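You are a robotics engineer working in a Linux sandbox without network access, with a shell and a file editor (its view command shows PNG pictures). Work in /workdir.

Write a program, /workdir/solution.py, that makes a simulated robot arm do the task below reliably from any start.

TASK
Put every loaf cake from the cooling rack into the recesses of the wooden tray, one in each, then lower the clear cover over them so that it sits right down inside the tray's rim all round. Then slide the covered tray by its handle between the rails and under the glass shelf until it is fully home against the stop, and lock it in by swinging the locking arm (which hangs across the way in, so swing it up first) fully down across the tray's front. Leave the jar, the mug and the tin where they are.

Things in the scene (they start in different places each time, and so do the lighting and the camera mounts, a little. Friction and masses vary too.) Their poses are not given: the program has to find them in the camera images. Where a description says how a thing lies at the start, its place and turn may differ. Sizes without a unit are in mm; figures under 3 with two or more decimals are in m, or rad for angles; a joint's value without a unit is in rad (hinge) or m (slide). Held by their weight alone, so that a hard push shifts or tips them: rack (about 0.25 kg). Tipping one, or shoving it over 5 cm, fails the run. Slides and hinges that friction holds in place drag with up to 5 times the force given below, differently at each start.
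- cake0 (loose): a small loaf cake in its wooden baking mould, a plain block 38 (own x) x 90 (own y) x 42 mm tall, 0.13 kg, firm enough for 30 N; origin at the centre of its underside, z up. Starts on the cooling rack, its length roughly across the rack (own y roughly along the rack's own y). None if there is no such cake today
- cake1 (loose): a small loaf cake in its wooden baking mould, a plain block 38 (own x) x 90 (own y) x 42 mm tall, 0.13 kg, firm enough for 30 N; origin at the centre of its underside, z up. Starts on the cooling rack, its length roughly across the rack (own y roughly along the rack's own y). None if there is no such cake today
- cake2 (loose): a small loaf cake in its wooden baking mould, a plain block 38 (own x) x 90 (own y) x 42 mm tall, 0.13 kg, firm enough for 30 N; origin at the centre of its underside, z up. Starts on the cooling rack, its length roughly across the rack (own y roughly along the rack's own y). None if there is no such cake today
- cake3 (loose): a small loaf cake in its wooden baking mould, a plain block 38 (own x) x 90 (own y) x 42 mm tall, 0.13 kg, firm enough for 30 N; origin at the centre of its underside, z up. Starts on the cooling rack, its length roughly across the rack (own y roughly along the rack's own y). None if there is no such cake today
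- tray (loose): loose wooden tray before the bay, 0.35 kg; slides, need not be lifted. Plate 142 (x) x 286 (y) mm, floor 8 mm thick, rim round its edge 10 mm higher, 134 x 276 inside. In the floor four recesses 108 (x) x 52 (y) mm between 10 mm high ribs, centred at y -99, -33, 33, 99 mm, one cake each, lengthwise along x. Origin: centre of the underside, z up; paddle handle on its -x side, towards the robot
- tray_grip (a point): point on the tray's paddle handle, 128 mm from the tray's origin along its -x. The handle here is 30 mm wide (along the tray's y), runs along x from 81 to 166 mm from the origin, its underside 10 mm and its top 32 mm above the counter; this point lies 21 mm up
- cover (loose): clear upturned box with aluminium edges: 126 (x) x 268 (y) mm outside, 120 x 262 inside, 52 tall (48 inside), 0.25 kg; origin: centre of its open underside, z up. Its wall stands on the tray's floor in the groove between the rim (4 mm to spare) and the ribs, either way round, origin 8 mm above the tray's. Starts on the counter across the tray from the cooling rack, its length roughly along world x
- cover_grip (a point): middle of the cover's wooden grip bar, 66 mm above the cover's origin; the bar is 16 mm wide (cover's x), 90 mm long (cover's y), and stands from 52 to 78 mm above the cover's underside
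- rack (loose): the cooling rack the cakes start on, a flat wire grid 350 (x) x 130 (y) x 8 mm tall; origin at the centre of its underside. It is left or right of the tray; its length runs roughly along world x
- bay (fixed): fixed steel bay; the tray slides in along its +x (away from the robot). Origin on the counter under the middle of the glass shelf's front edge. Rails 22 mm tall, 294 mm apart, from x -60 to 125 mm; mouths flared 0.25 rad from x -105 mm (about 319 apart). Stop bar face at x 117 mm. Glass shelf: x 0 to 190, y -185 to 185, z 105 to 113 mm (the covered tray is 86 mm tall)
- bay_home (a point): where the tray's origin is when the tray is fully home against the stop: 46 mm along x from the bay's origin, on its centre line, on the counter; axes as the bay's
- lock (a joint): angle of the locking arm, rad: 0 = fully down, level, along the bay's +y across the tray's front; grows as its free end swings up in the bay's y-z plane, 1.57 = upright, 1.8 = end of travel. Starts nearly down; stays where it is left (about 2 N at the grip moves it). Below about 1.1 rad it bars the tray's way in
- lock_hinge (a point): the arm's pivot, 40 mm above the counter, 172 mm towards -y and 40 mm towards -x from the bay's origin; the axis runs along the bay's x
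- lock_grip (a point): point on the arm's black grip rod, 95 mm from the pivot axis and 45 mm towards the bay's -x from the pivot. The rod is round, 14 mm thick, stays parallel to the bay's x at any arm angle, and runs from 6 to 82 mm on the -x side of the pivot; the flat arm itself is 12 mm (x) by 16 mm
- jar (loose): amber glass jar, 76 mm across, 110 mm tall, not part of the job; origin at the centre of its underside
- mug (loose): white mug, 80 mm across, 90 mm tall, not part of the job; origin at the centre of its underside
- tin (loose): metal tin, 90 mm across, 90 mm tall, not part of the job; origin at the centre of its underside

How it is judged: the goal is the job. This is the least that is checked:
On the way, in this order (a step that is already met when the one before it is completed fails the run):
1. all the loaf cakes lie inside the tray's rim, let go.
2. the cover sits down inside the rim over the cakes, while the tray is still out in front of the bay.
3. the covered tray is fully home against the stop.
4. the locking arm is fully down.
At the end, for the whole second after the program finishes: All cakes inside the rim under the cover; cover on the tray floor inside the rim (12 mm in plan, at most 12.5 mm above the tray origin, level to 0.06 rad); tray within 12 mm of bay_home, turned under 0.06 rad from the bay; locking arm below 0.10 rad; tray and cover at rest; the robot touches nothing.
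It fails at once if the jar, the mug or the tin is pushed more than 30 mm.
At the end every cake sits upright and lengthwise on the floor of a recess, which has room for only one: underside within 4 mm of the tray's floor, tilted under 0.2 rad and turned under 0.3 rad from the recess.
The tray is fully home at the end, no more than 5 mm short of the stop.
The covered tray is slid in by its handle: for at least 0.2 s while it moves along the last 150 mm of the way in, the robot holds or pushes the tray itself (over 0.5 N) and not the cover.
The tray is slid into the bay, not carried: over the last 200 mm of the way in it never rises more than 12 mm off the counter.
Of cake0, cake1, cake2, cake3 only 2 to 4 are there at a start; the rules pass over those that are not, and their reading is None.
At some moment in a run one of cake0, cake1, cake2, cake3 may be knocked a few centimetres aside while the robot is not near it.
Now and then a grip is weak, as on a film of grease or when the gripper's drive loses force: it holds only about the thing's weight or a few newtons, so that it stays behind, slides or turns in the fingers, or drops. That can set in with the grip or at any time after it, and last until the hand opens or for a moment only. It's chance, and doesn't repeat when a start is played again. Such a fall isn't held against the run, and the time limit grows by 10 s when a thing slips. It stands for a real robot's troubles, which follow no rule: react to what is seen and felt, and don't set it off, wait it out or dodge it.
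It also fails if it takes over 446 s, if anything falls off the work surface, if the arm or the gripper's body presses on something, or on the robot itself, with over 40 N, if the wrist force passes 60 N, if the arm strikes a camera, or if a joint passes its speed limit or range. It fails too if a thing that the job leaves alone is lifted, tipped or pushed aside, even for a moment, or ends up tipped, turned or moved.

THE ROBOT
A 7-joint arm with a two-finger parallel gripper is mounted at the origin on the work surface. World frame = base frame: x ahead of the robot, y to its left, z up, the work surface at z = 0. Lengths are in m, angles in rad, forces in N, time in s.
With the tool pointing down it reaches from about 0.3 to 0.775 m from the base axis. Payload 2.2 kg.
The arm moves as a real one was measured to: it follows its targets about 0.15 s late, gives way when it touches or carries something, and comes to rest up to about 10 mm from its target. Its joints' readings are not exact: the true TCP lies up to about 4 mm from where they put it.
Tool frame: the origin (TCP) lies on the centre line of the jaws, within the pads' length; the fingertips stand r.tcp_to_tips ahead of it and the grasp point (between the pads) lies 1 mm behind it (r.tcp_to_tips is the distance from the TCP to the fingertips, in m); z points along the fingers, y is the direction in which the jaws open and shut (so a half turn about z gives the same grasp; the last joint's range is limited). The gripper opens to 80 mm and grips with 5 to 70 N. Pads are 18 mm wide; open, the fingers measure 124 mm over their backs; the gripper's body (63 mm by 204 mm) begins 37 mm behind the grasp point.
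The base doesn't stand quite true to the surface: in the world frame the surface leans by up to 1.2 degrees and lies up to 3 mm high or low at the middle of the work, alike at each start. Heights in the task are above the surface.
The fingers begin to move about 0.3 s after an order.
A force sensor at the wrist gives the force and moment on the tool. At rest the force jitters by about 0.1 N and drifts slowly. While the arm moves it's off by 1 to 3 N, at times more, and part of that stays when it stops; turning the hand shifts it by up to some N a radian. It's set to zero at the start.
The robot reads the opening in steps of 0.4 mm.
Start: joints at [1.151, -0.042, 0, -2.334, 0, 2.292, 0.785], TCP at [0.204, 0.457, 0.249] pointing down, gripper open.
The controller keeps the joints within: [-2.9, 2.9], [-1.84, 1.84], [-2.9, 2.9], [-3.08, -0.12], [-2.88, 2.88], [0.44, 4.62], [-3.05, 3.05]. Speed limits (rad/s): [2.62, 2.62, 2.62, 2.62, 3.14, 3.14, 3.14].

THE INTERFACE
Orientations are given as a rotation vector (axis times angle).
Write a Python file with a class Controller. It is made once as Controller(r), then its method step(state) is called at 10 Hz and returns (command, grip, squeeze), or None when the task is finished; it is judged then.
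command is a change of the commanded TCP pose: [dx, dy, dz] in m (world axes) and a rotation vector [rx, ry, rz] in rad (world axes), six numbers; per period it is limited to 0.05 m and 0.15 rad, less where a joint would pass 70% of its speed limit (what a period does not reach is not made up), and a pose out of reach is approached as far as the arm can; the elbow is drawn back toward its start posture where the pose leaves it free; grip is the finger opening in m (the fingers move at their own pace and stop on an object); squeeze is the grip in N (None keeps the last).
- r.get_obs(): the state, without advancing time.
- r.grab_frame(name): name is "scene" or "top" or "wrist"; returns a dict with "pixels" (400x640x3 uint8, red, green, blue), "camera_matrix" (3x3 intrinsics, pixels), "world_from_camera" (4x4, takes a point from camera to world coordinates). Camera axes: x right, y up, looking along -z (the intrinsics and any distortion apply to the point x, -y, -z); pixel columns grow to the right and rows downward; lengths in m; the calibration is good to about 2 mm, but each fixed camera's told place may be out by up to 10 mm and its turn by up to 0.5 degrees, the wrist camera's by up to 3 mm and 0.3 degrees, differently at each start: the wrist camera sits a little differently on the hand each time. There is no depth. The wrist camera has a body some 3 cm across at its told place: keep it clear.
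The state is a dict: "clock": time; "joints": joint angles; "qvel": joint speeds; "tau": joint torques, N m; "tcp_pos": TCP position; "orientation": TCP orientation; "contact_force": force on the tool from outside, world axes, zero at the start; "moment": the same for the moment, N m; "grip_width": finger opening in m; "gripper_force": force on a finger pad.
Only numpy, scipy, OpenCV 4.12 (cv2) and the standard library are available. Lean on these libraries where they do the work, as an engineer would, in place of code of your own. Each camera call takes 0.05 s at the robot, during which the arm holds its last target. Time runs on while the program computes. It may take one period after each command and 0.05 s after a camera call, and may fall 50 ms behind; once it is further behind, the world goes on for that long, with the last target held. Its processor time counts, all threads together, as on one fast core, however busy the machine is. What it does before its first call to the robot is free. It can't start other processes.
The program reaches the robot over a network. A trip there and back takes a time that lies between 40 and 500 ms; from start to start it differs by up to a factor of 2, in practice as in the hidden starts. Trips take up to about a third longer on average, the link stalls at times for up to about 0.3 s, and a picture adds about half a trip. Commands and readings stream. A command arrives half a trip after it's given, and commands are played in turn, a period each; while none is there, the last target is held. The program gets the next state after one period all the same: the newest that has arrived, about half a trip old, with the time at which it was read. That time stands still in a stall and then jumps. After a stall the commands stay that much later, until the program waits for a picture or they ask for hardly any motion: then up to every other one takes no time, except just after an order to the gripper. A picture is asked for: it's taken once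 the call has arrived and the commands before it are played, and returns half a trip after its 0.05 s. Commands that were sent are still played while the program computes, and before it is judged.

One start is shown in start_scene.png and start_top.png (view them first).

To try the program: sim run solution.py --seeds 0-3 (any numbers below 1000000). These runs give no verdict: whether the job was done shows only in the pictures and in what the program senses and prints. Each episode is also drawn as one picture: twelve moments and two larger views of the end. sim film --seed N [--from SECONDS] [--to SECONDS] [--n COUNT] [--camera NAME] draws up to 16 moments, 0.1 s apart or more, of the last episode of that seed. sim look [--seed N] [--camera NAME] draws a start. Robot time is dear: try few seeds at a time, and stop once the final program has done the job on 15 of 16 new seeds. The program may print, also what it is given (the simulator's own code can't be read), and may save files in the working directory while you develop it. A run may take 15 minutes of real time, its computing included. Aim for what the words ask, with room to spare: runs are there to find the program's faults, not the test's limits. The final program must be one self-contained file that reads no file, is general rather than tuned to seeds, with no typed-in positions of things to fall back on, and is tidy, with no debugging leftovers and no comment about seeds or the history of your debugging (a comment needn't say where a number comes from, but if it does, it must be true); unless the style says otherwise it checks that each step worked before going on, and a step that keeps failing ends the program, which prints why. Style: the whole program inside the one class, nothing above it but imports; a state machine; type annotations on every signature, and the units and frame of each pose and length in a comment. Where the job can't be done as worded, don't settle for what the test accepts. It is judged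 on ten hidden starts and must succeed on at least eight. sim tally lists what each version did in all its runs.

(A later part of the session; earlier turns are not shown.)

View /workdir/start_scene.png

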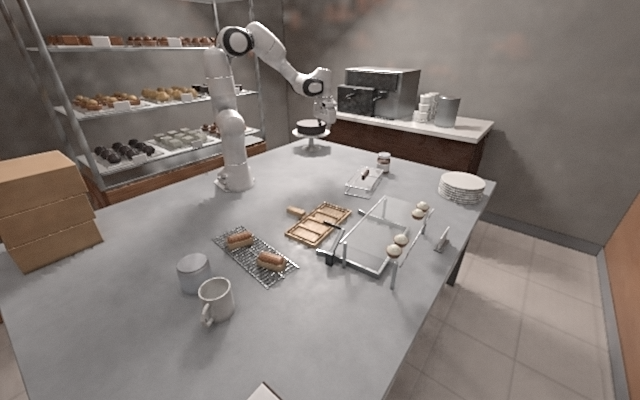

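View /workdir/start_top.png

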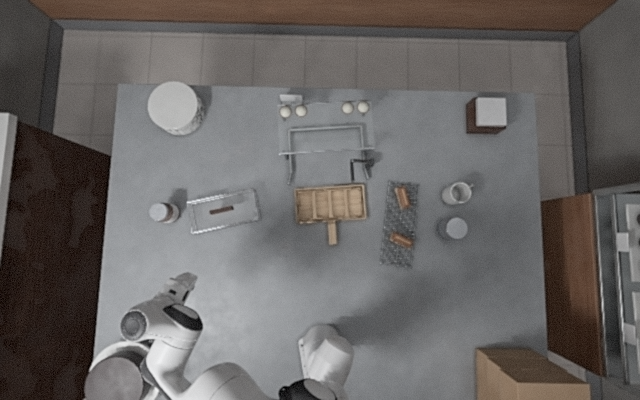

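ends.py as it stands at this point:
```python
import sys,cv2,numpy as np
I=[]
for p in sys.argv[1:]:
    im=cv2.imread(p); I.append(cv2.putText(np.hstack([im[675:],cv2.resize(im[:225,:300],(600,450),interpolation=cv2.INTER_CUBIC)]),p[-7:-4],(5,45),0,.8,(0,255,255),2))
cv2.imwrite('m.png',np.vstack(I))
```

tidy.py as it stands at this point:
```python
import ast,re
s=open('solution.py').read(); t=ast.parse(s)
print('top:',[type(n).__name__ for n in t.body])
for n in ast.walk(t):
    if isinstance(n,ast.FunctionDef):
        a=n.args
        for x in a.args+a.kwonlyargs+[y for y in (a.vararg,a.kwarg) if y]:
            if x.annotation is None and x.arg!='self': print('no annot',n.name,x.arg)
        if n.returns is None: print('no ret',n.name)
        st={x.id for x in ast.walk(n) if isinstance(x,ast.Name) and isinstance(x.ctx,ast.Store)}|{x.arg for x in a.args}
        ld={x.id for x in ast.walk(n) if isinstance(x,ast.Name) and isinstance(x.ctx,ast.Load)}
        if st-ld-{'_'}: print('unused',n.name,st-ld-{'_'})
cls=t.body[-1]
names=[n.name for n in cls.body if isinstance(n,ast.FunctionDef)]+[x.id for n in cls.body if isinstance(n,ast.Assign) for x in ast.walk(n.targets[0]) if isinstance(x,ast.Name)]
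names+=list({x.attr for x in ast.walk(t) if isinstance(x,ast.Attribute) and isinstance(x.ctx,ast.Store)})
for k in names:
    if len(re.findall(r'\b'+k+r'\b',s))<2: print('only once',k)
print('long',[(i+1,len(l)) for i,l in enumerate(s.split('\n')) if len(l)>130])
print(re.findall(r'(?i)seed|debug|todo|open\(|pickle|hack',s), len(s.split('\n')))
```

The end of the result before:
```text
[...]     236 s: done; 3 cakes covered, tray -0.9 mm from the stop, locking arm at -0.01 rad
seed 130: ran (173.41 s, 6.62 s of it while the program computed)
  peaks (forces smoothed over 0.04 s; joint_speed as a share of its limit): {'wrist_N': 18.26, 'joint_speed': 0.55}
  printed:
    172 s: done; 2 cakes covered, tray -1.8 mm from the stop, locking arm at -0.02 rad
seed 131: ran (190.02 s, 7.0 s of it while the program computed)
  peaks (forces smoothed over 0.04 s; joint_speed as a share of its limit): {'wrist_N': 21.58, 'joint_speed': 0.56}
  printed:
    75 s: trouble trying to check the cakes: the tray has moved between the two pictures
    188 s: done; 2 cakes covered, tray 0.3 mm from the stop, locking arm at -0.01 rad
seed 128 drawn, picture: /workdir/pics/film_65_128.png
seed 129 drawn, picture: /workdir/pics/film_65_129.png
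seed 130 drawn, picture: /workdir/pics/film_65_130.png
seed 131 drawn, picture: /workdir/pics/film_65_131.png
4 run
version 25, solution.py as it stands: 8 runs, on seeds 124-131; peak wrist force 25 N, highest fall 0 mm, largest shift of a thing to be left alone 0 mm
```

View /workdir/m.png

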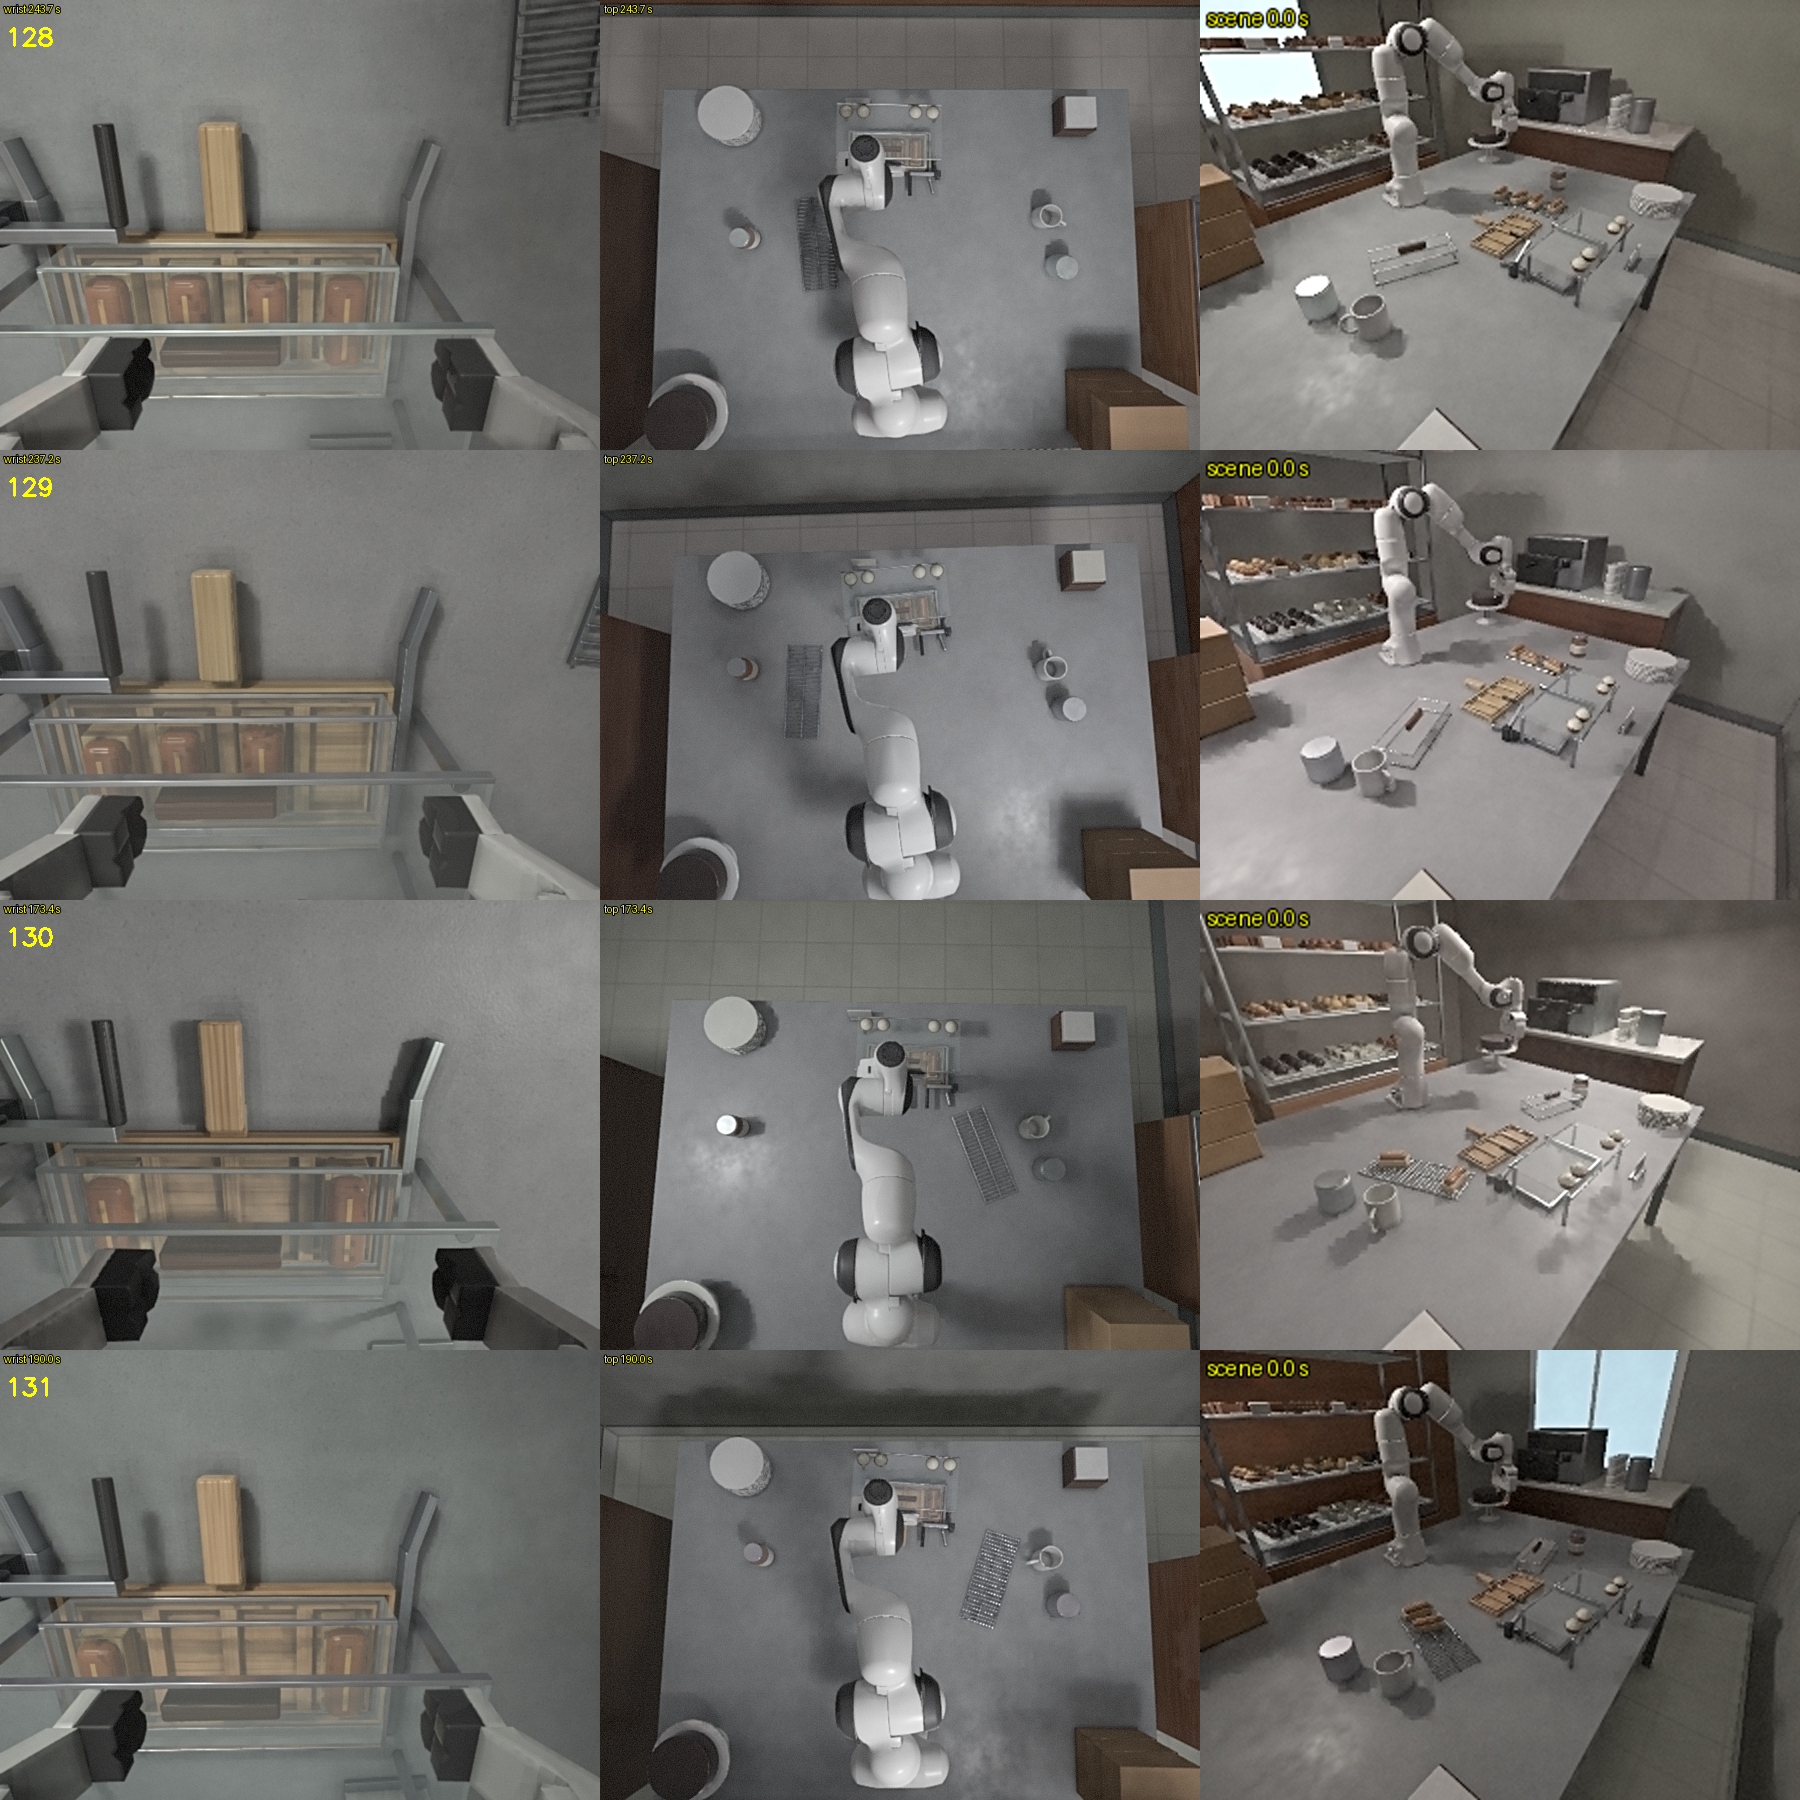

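```bash
cd /workdir && a=$(sim film --seed 129 --from 66 --to 96 --n 9 --camera wrist | grep -o "/work.*png"); b=$(sim film --seed 131 --from 71 --to 81 --n 9 --camera wrist| grep -o "/work.*png"); python3 -c "
import cv2,numpy as np,sys
cv2.imwrite('m2.png',np.hstack([cv2.imread(p) for p in sys.argv[1:]]))" $a $b; sim run solution.py --seeds 132-135 2>&1 | cut -c1-220 | tee o.txt; sim tally | tail -1; python3 ends.py $(grep -o "/workdir/pics/film.*png" o.txt)
```

View /workdir/m2.png

View /workdir/m.png

```text
seed 132: ran (221.97 s, 9.1 s of it while the program computed)
  peaks (forces smoothed over 0.04 s; joint_speed as a share of its limit): {'wrist_N': 18.79, 'joint_speed': 0.52}
  printed:
    171 s: trouble trying to slide the tray home: the fingers shut to 30 mm with 23 N
    175 s: trouble trying to check that the tray is home: it is not against the stop
    220 s: done; 3 cakes covered, tray -0.2 mm from the stop, locking arm at -0.01 rad
seed 133: ran (235.02 s, 11.89 s of it while the program computed)
  peaks (forces smoothed over 0.04 s; joint_speed as a share of its limit): {'wrist_N': 22.15, 'joint_speed': 0.57}
  printed:
    233 s: done; 4 cakes covered, tray 0.4 mm from the stop, locking arm at -0.02 rad
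seed 134: ran (186.89 s, 6.59 s of it while the program computed)
  peaks (forces smoothed over 0.04 s; joint_speed as a share of its limit): {'wrist_N': 19.27, 'joint_speed': 0.56}
  printed:
    185 s: done; 2 cakes covered, tray 0.4 mm from the stop, locking arm at -0.01 rad
seed 135: ran (217.28 s, 8.34 s of it while the program computed)
  peaks (forces smoothed over 0.04 s; joint_speed as a share of its limit): {'wrist_N': 19.93, 'joint_speed': 0.53}
  printed:
    118 s: trouble trying to lower the cover into the tray: it stops 10 mm above the tray's floor
    216 s: done; 2 cakes covered, tray 0.4 mm from the stop, locking arm at -0.02 rad
seed 132 drawn, picture: /workdir/pics/film_69_132.png
seed 133 drawn, picture: /workdir/pics/film_69_133.png
seed 134 drawn, picture: /workdir/pics/film_69_134.png
seed 135 drawn, picture: /workdir/pics/film_69_135.png
4 run
version 25, solution.py as it stands: 12 runs, on seeds 124-135; peak wrist force 25 N, highest fall 1 mm, largest shift of a thing to be left alone 0 mm
```

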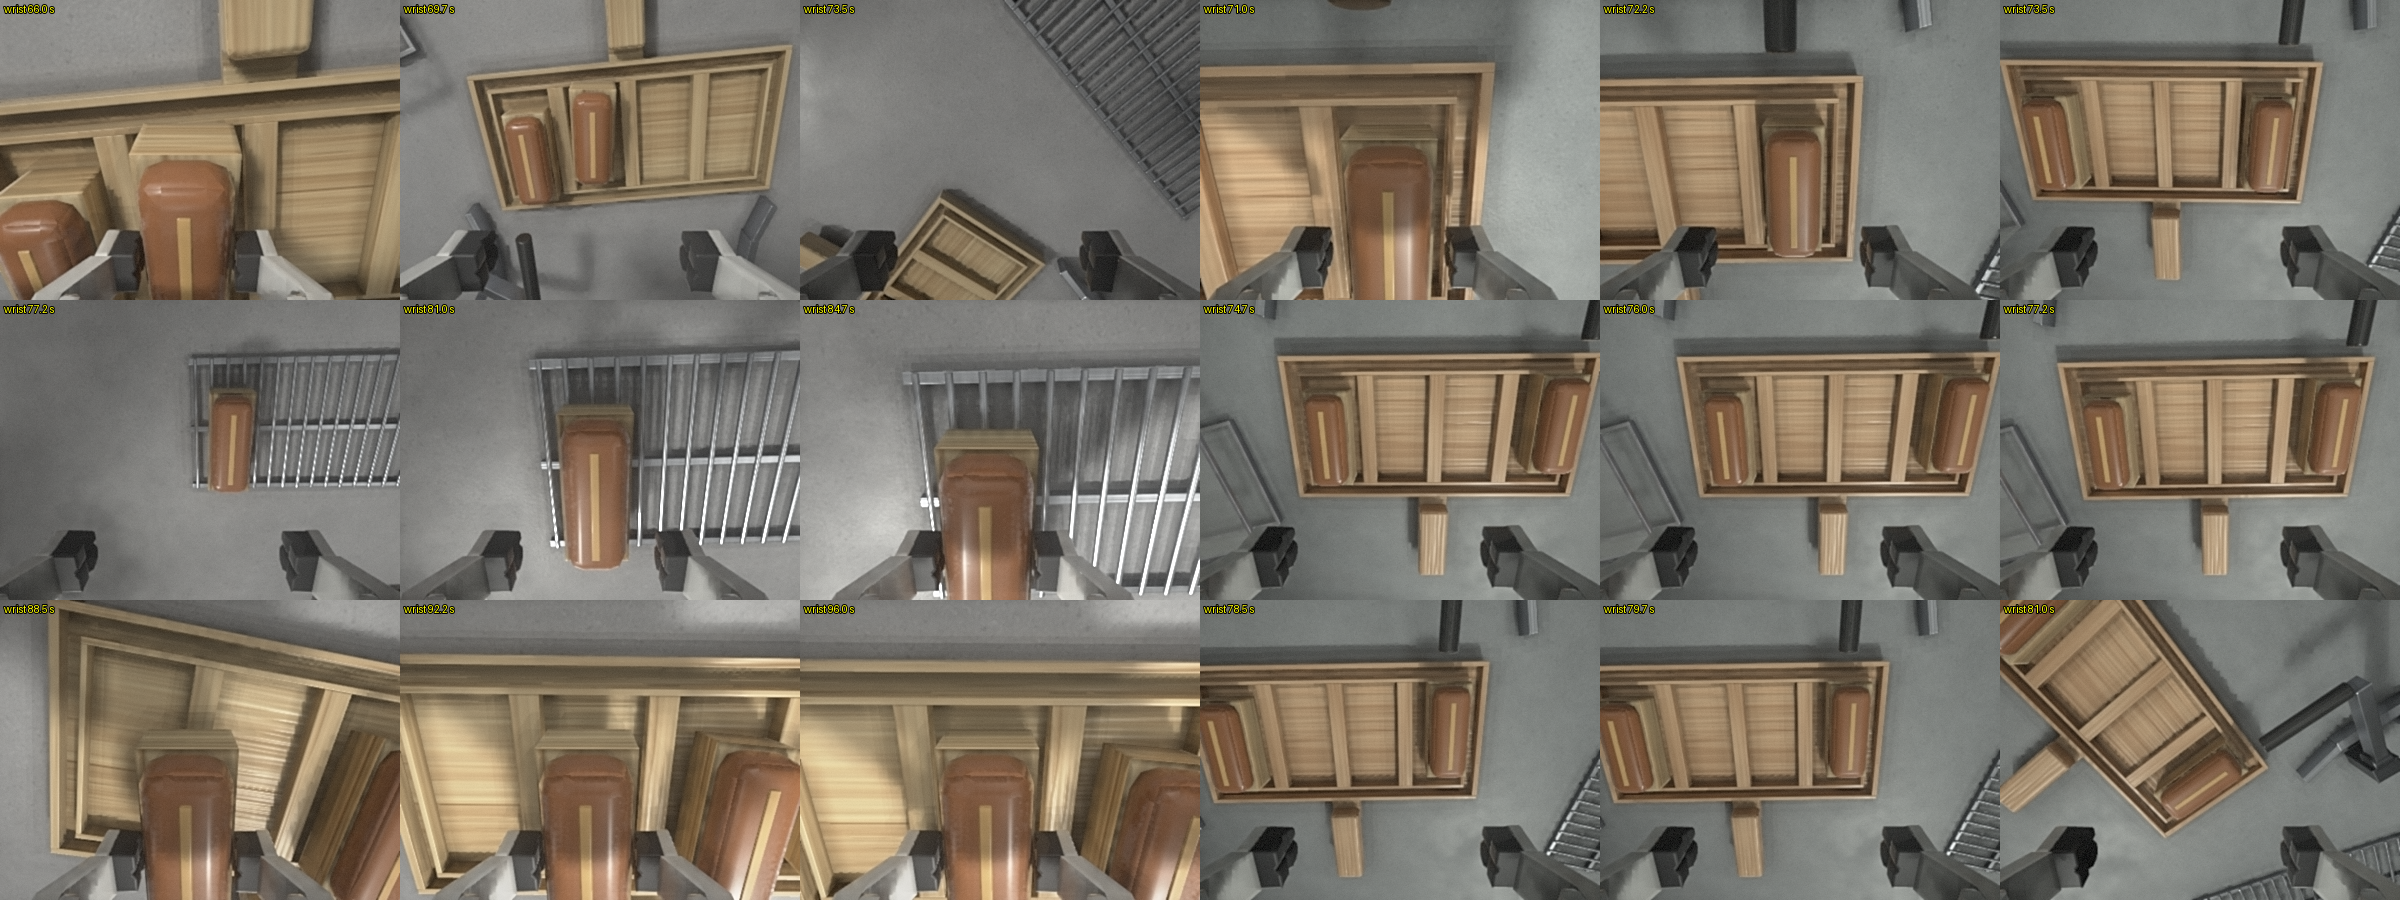

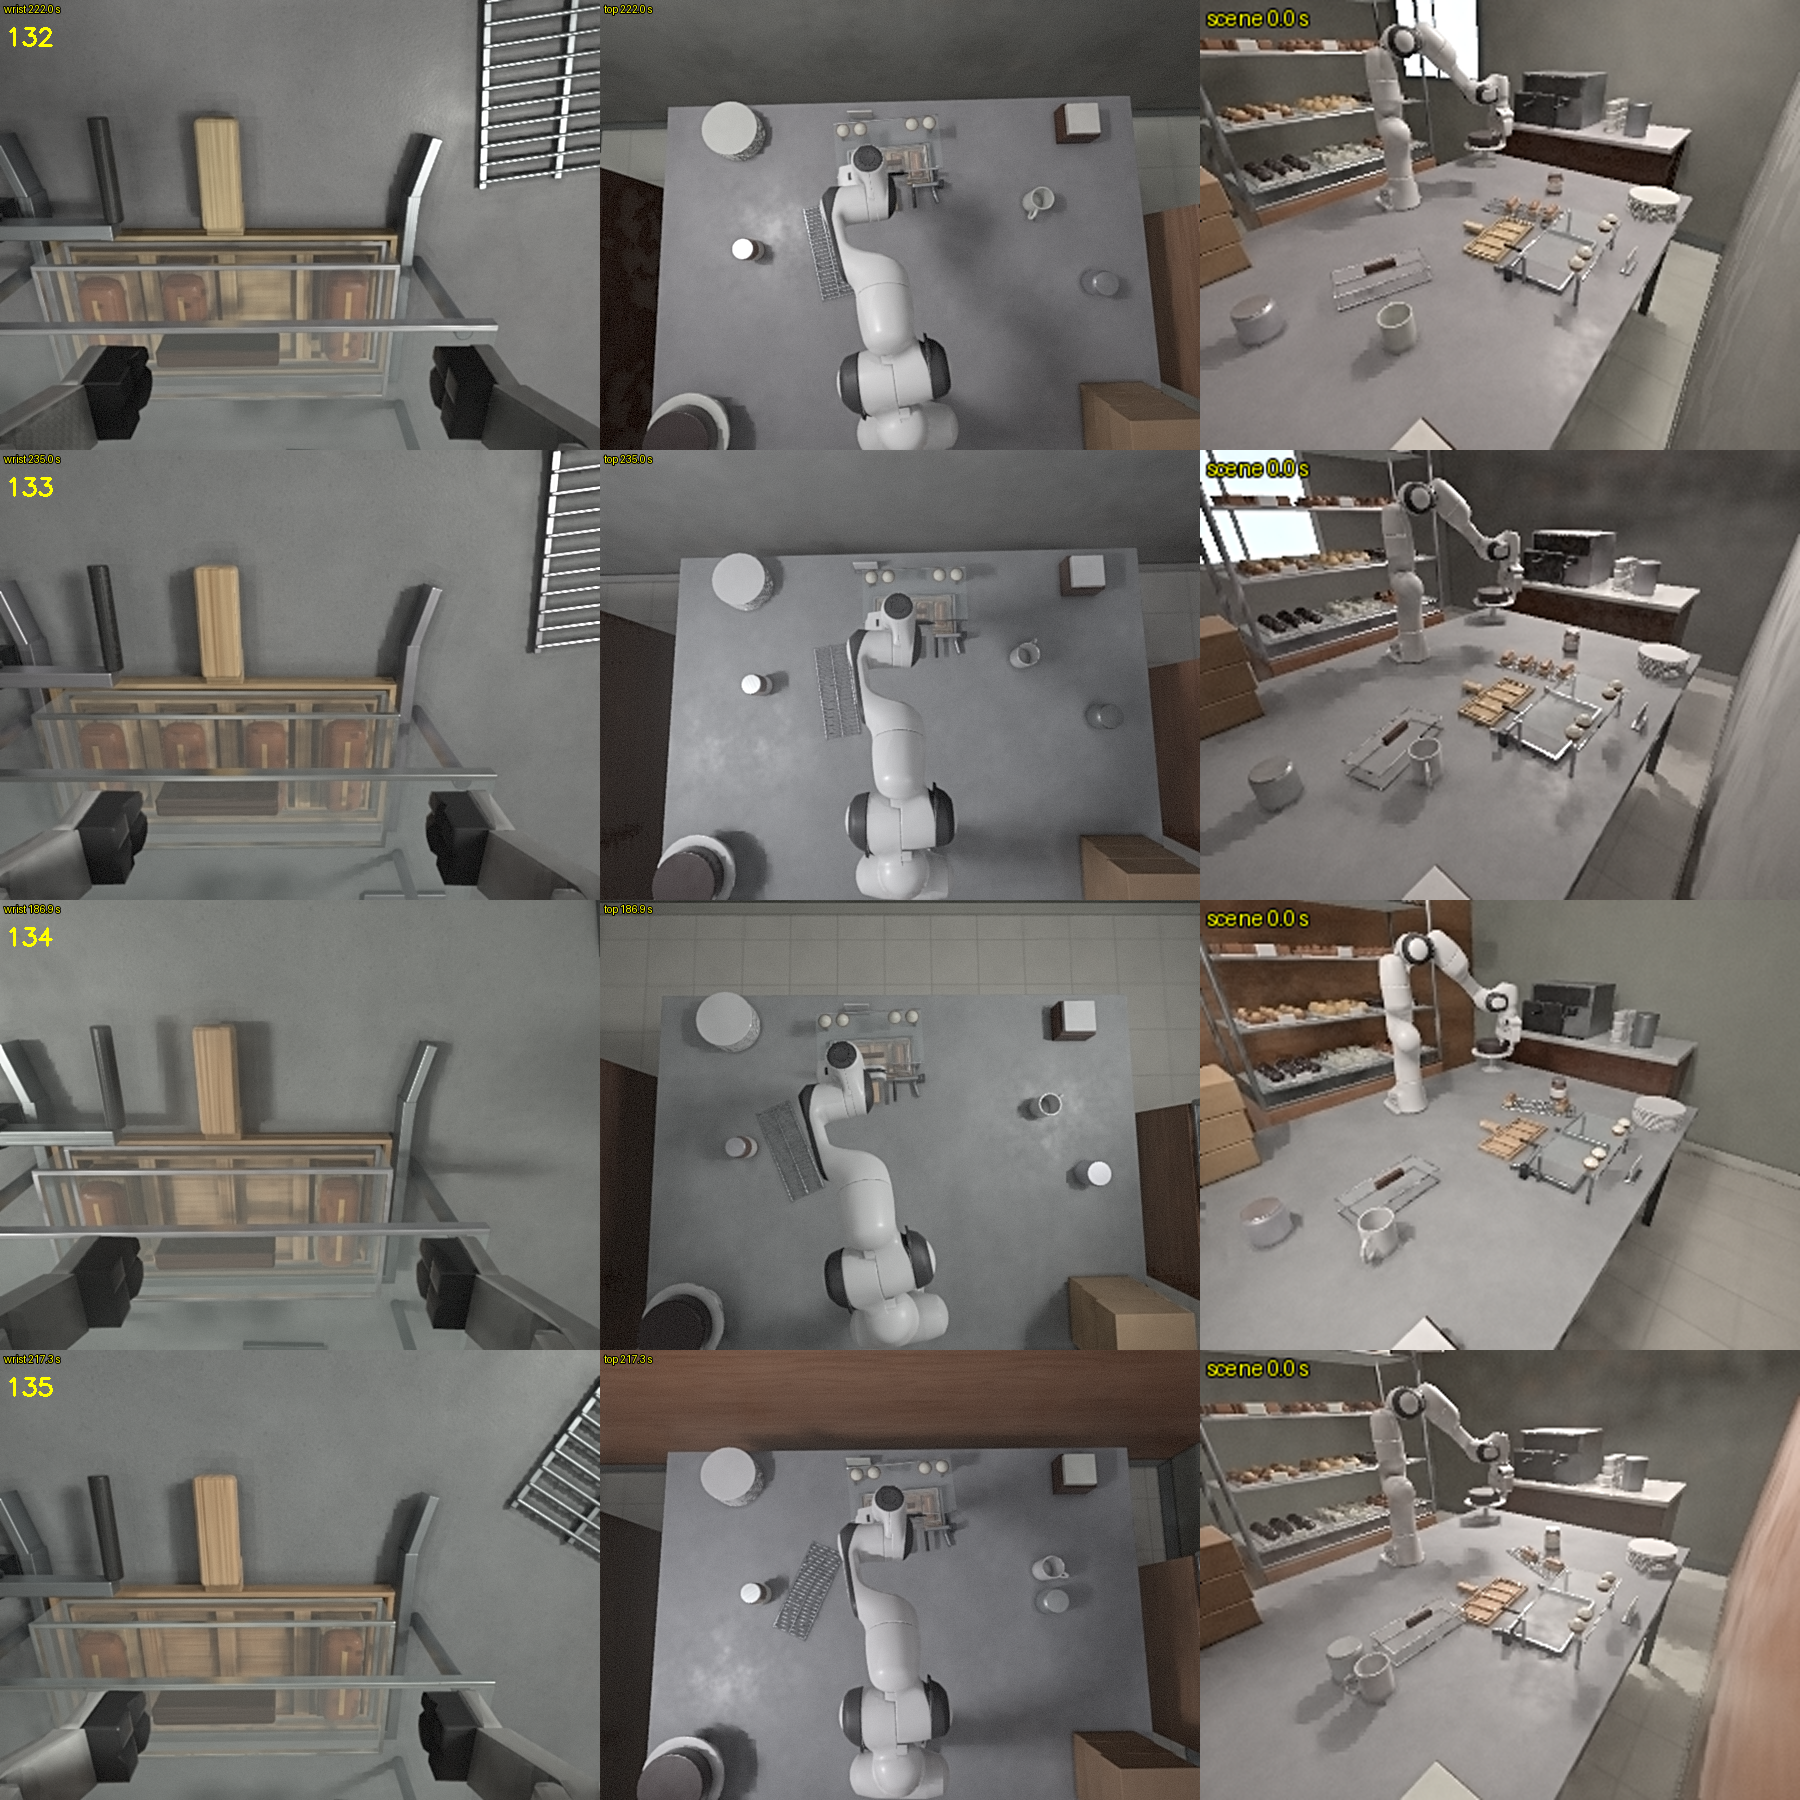

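```bash
cd /workdir && sim film --seed 135 --from 92 --to 119 --n 16 --camera wrist; for t in "0 90" "99 102" "104 107"; do set -- $t; sim film --seed 135 --from $1 --to $2 --n 2 --camera scene; done | grep -o "/work.*png" > p.txt; python3 - <<'EOF'
import cv2,numpy as np
I=[]
for p in open('/workdir/p.txt').read().split():
    im=cv2.imread(p)
    for x in (im[:,:600],im[:,600:]):
        t=cv2.resize(x[190:340,130:370],None,fx=2.6,fy=2.6,interpolation=cv2.INTER_CUBIC); t[:18,:110]=x[:18,:110]; I.append(t)
ref=cv2.cvtColor(I[1],6)
J=[np.dstack([ref,ref,cv2.cvtColor(i,6)]) for i in I]
cv2.imwrite('/workdir/m.png',np.vstack([np.hstack(I[:3]),np.hstack(I[3:]),np.hstack(J[3:])]))
EOF
ls -t pics/part_*135.png | sed -n 4p
```

View /workdir/m.png

```text
picture: /workdir/pics/part_32_135.png
pics/part_32_135.png
```

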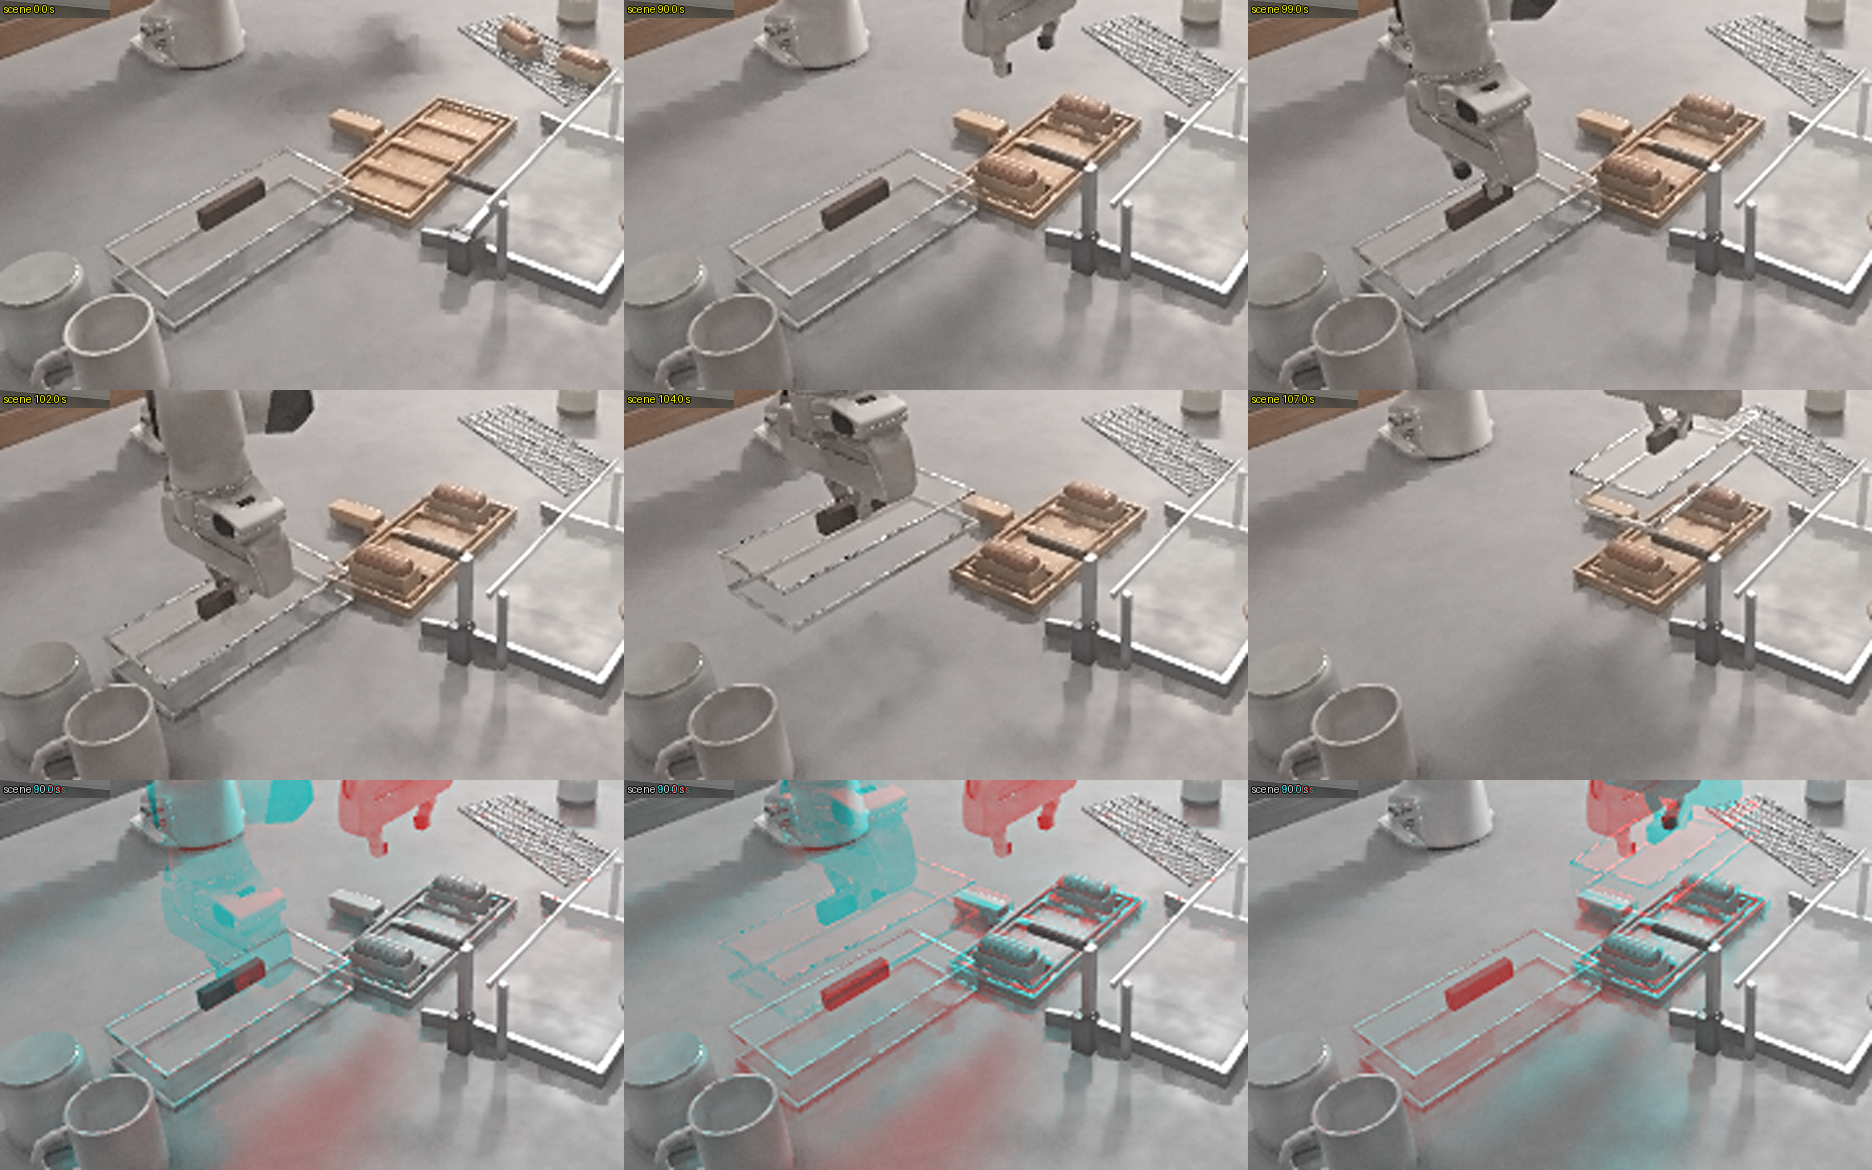

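```bash
cd /workdir && sim run solution.py --seeds 136-139 2>&1 | cut -c1-220 | tee o.txt; sim tally | tail -3; python3 ends.py $(grep -o "/workdir/pics/film.*png" o.txt)
```

View /workdir/m.png

```text
seed 136: ran (191.28 s, 9.45 s of it while the program computed)
  peaks (forces smoothed over 0.04 s; joint_speed as a share of its limit): {'wrist_N': 20.91, 'joint_speed': 0.39}
  printed:
    190 s: done; 3 cakes covered, tray 0.2 mm from the stop, locking arm at -0.01 rad
seed 137: ran (209.64 s, 7.83 s of it while the program computed)
  peaks (forces smoothed over 0.04 s; joint_speed as a share of its limit): {'wrist_N': 19.03, 'joint_speed': 0.42}
  printed:
    80 s: trouble trying to check the cakes: the tray has moved between the two pictures
    126 s: trouble trying to pick up the cover: the fingers shut to 16 mm with 7 N
    208 s: done; 2 cakes covered, tray -1.1 mm from the stop, locking arm at -0.01 rad
seed 138: ran (243.48 s, 11.47 s of it while the program computed)
  peaks (forces smoothed over 0.04 s; joint_speed as a share of its limit): {'wrist_N': 16.96, 'joint_speed': 0.48}
  printed:
    242 s: done; 4 cakes covered, tray 0.3 mm from the stop, locking arm at -0.01 rad
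seed 139: ran (220.11 s, 8.91 s of it while the program computed)
  peaks (forces smoothed over 0.04 s; joint_speed as a share of its limit): {'wrist_N': 20.2, 'joint_speed': 0.42}
  printed:
    44 s: trouble trying to check the cakes: the tray has moved between the two pictures
    121 s: trouble trying to lower the cover into the tray: it has slipped or turned in the fingers
    218 s: done; 2 cakes covered, tray 1.6 mm from the stop, locking arm at -0.02 rad
seed 136 drawn, picture: /workdir/pics/film_73_136.png
seed 137 drawn, picture: /workdir/pics/film_73_137.png
seed 138 drawn, picture: /workdir/pics/film_73_138.png
seed 139 drawn, picture: /workdir/pics/film_73_139.png
4 run
version 23, solution.py: 12 runs, on seeds 112-123; peak wrist force 24 N, highest fall 1 mm, largest shift of a thing to be left alone 7 mm
version 24, dev.py: 2 runs, on seeds 43,122; peak wrist force 20 N, highest fall 0 mm, largest shift of a thing to be left alone 3 mm
version 25, solution.py as it stands: 16 runs, on seeds 124-139; peak wrist force 25 N, highest fall 1 mm, largest shift of a thing to be left alone 0 mm
```

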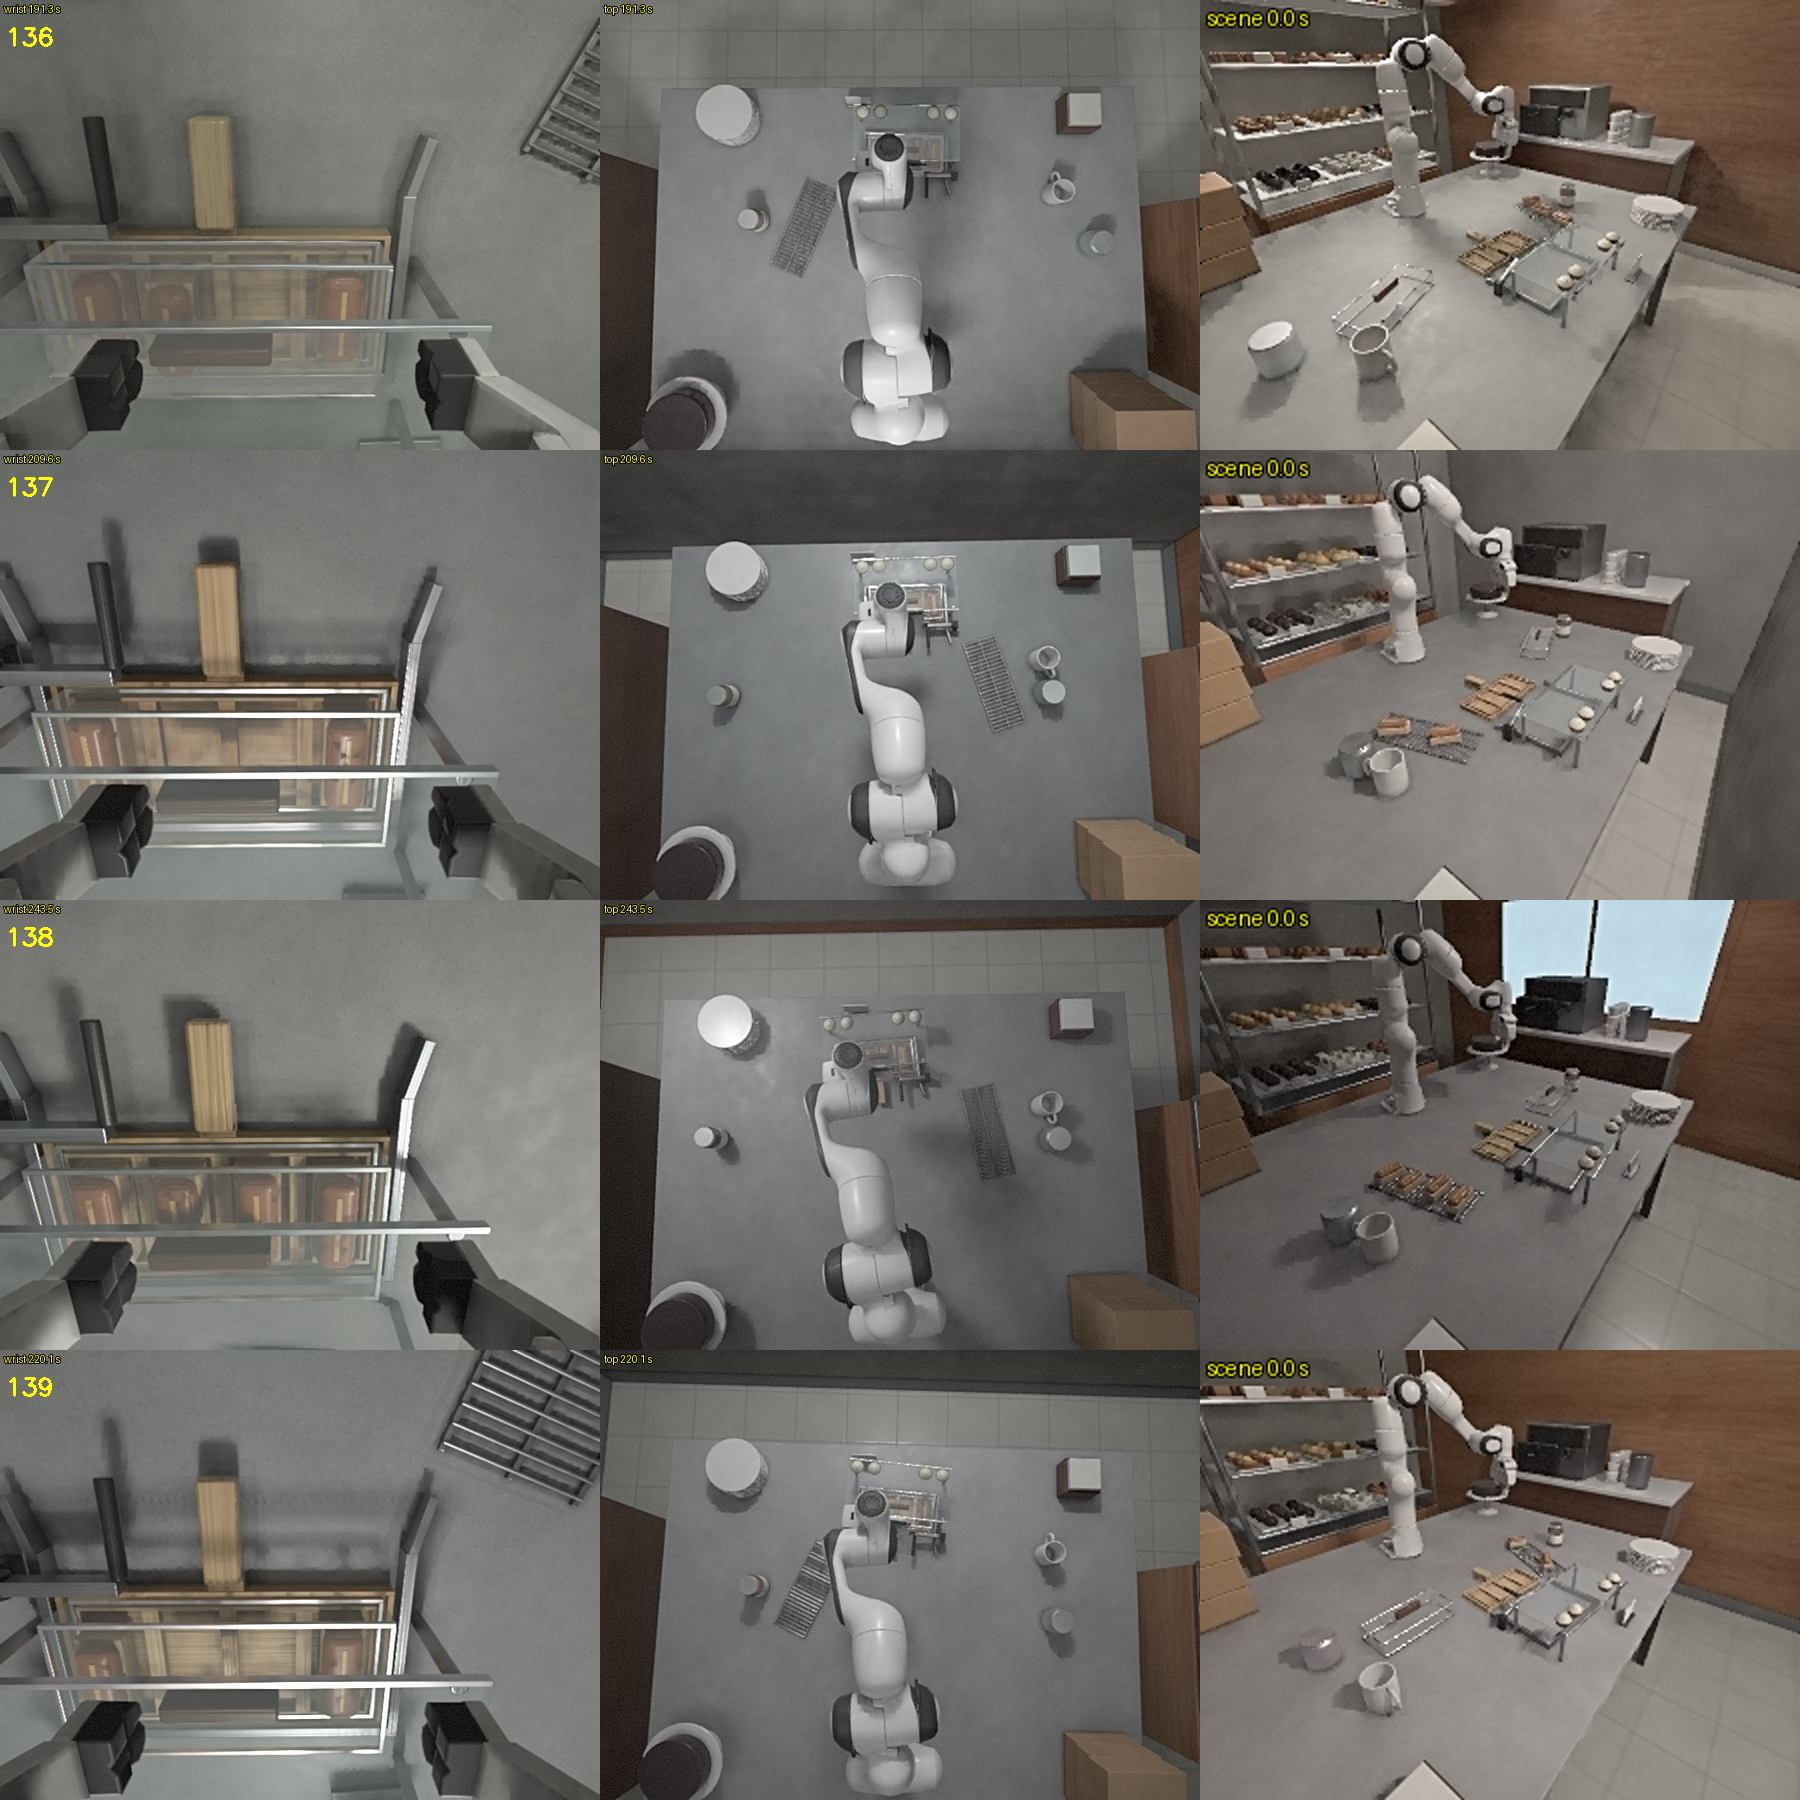

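```bash
cd /workdir && cmp solution.py sol_v25.py && python3 tidy.py; cp $(sim film --seed 139 --from 113 --to 122 --n 12 --camera wrist | grep -o "/work.*png") m.png
```

View /workdir/m.png

```text
top: ['ImportFrom', 'Import', 'ImportFrom', 'ImportFrom', 'ImportFrom', 'ImportFrom', 'Import', 'Import', 'ImportFrom', 'ImportFrom', 'ClassDef']
only once __init__
long []
[] 1487
```

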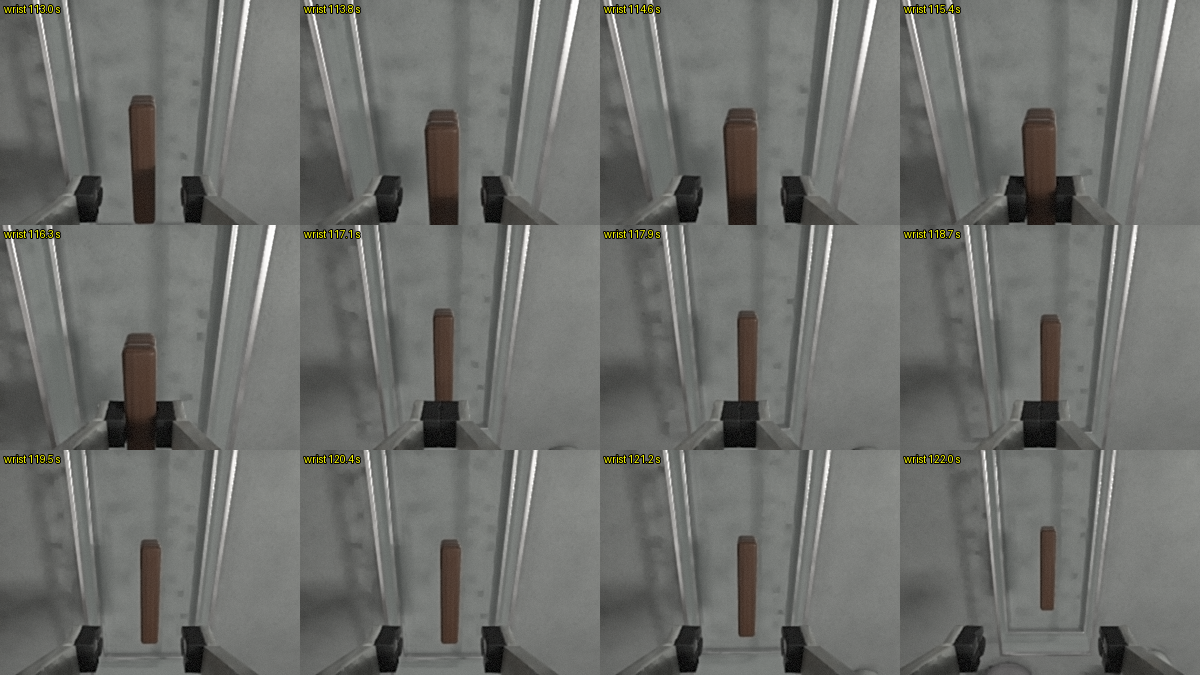

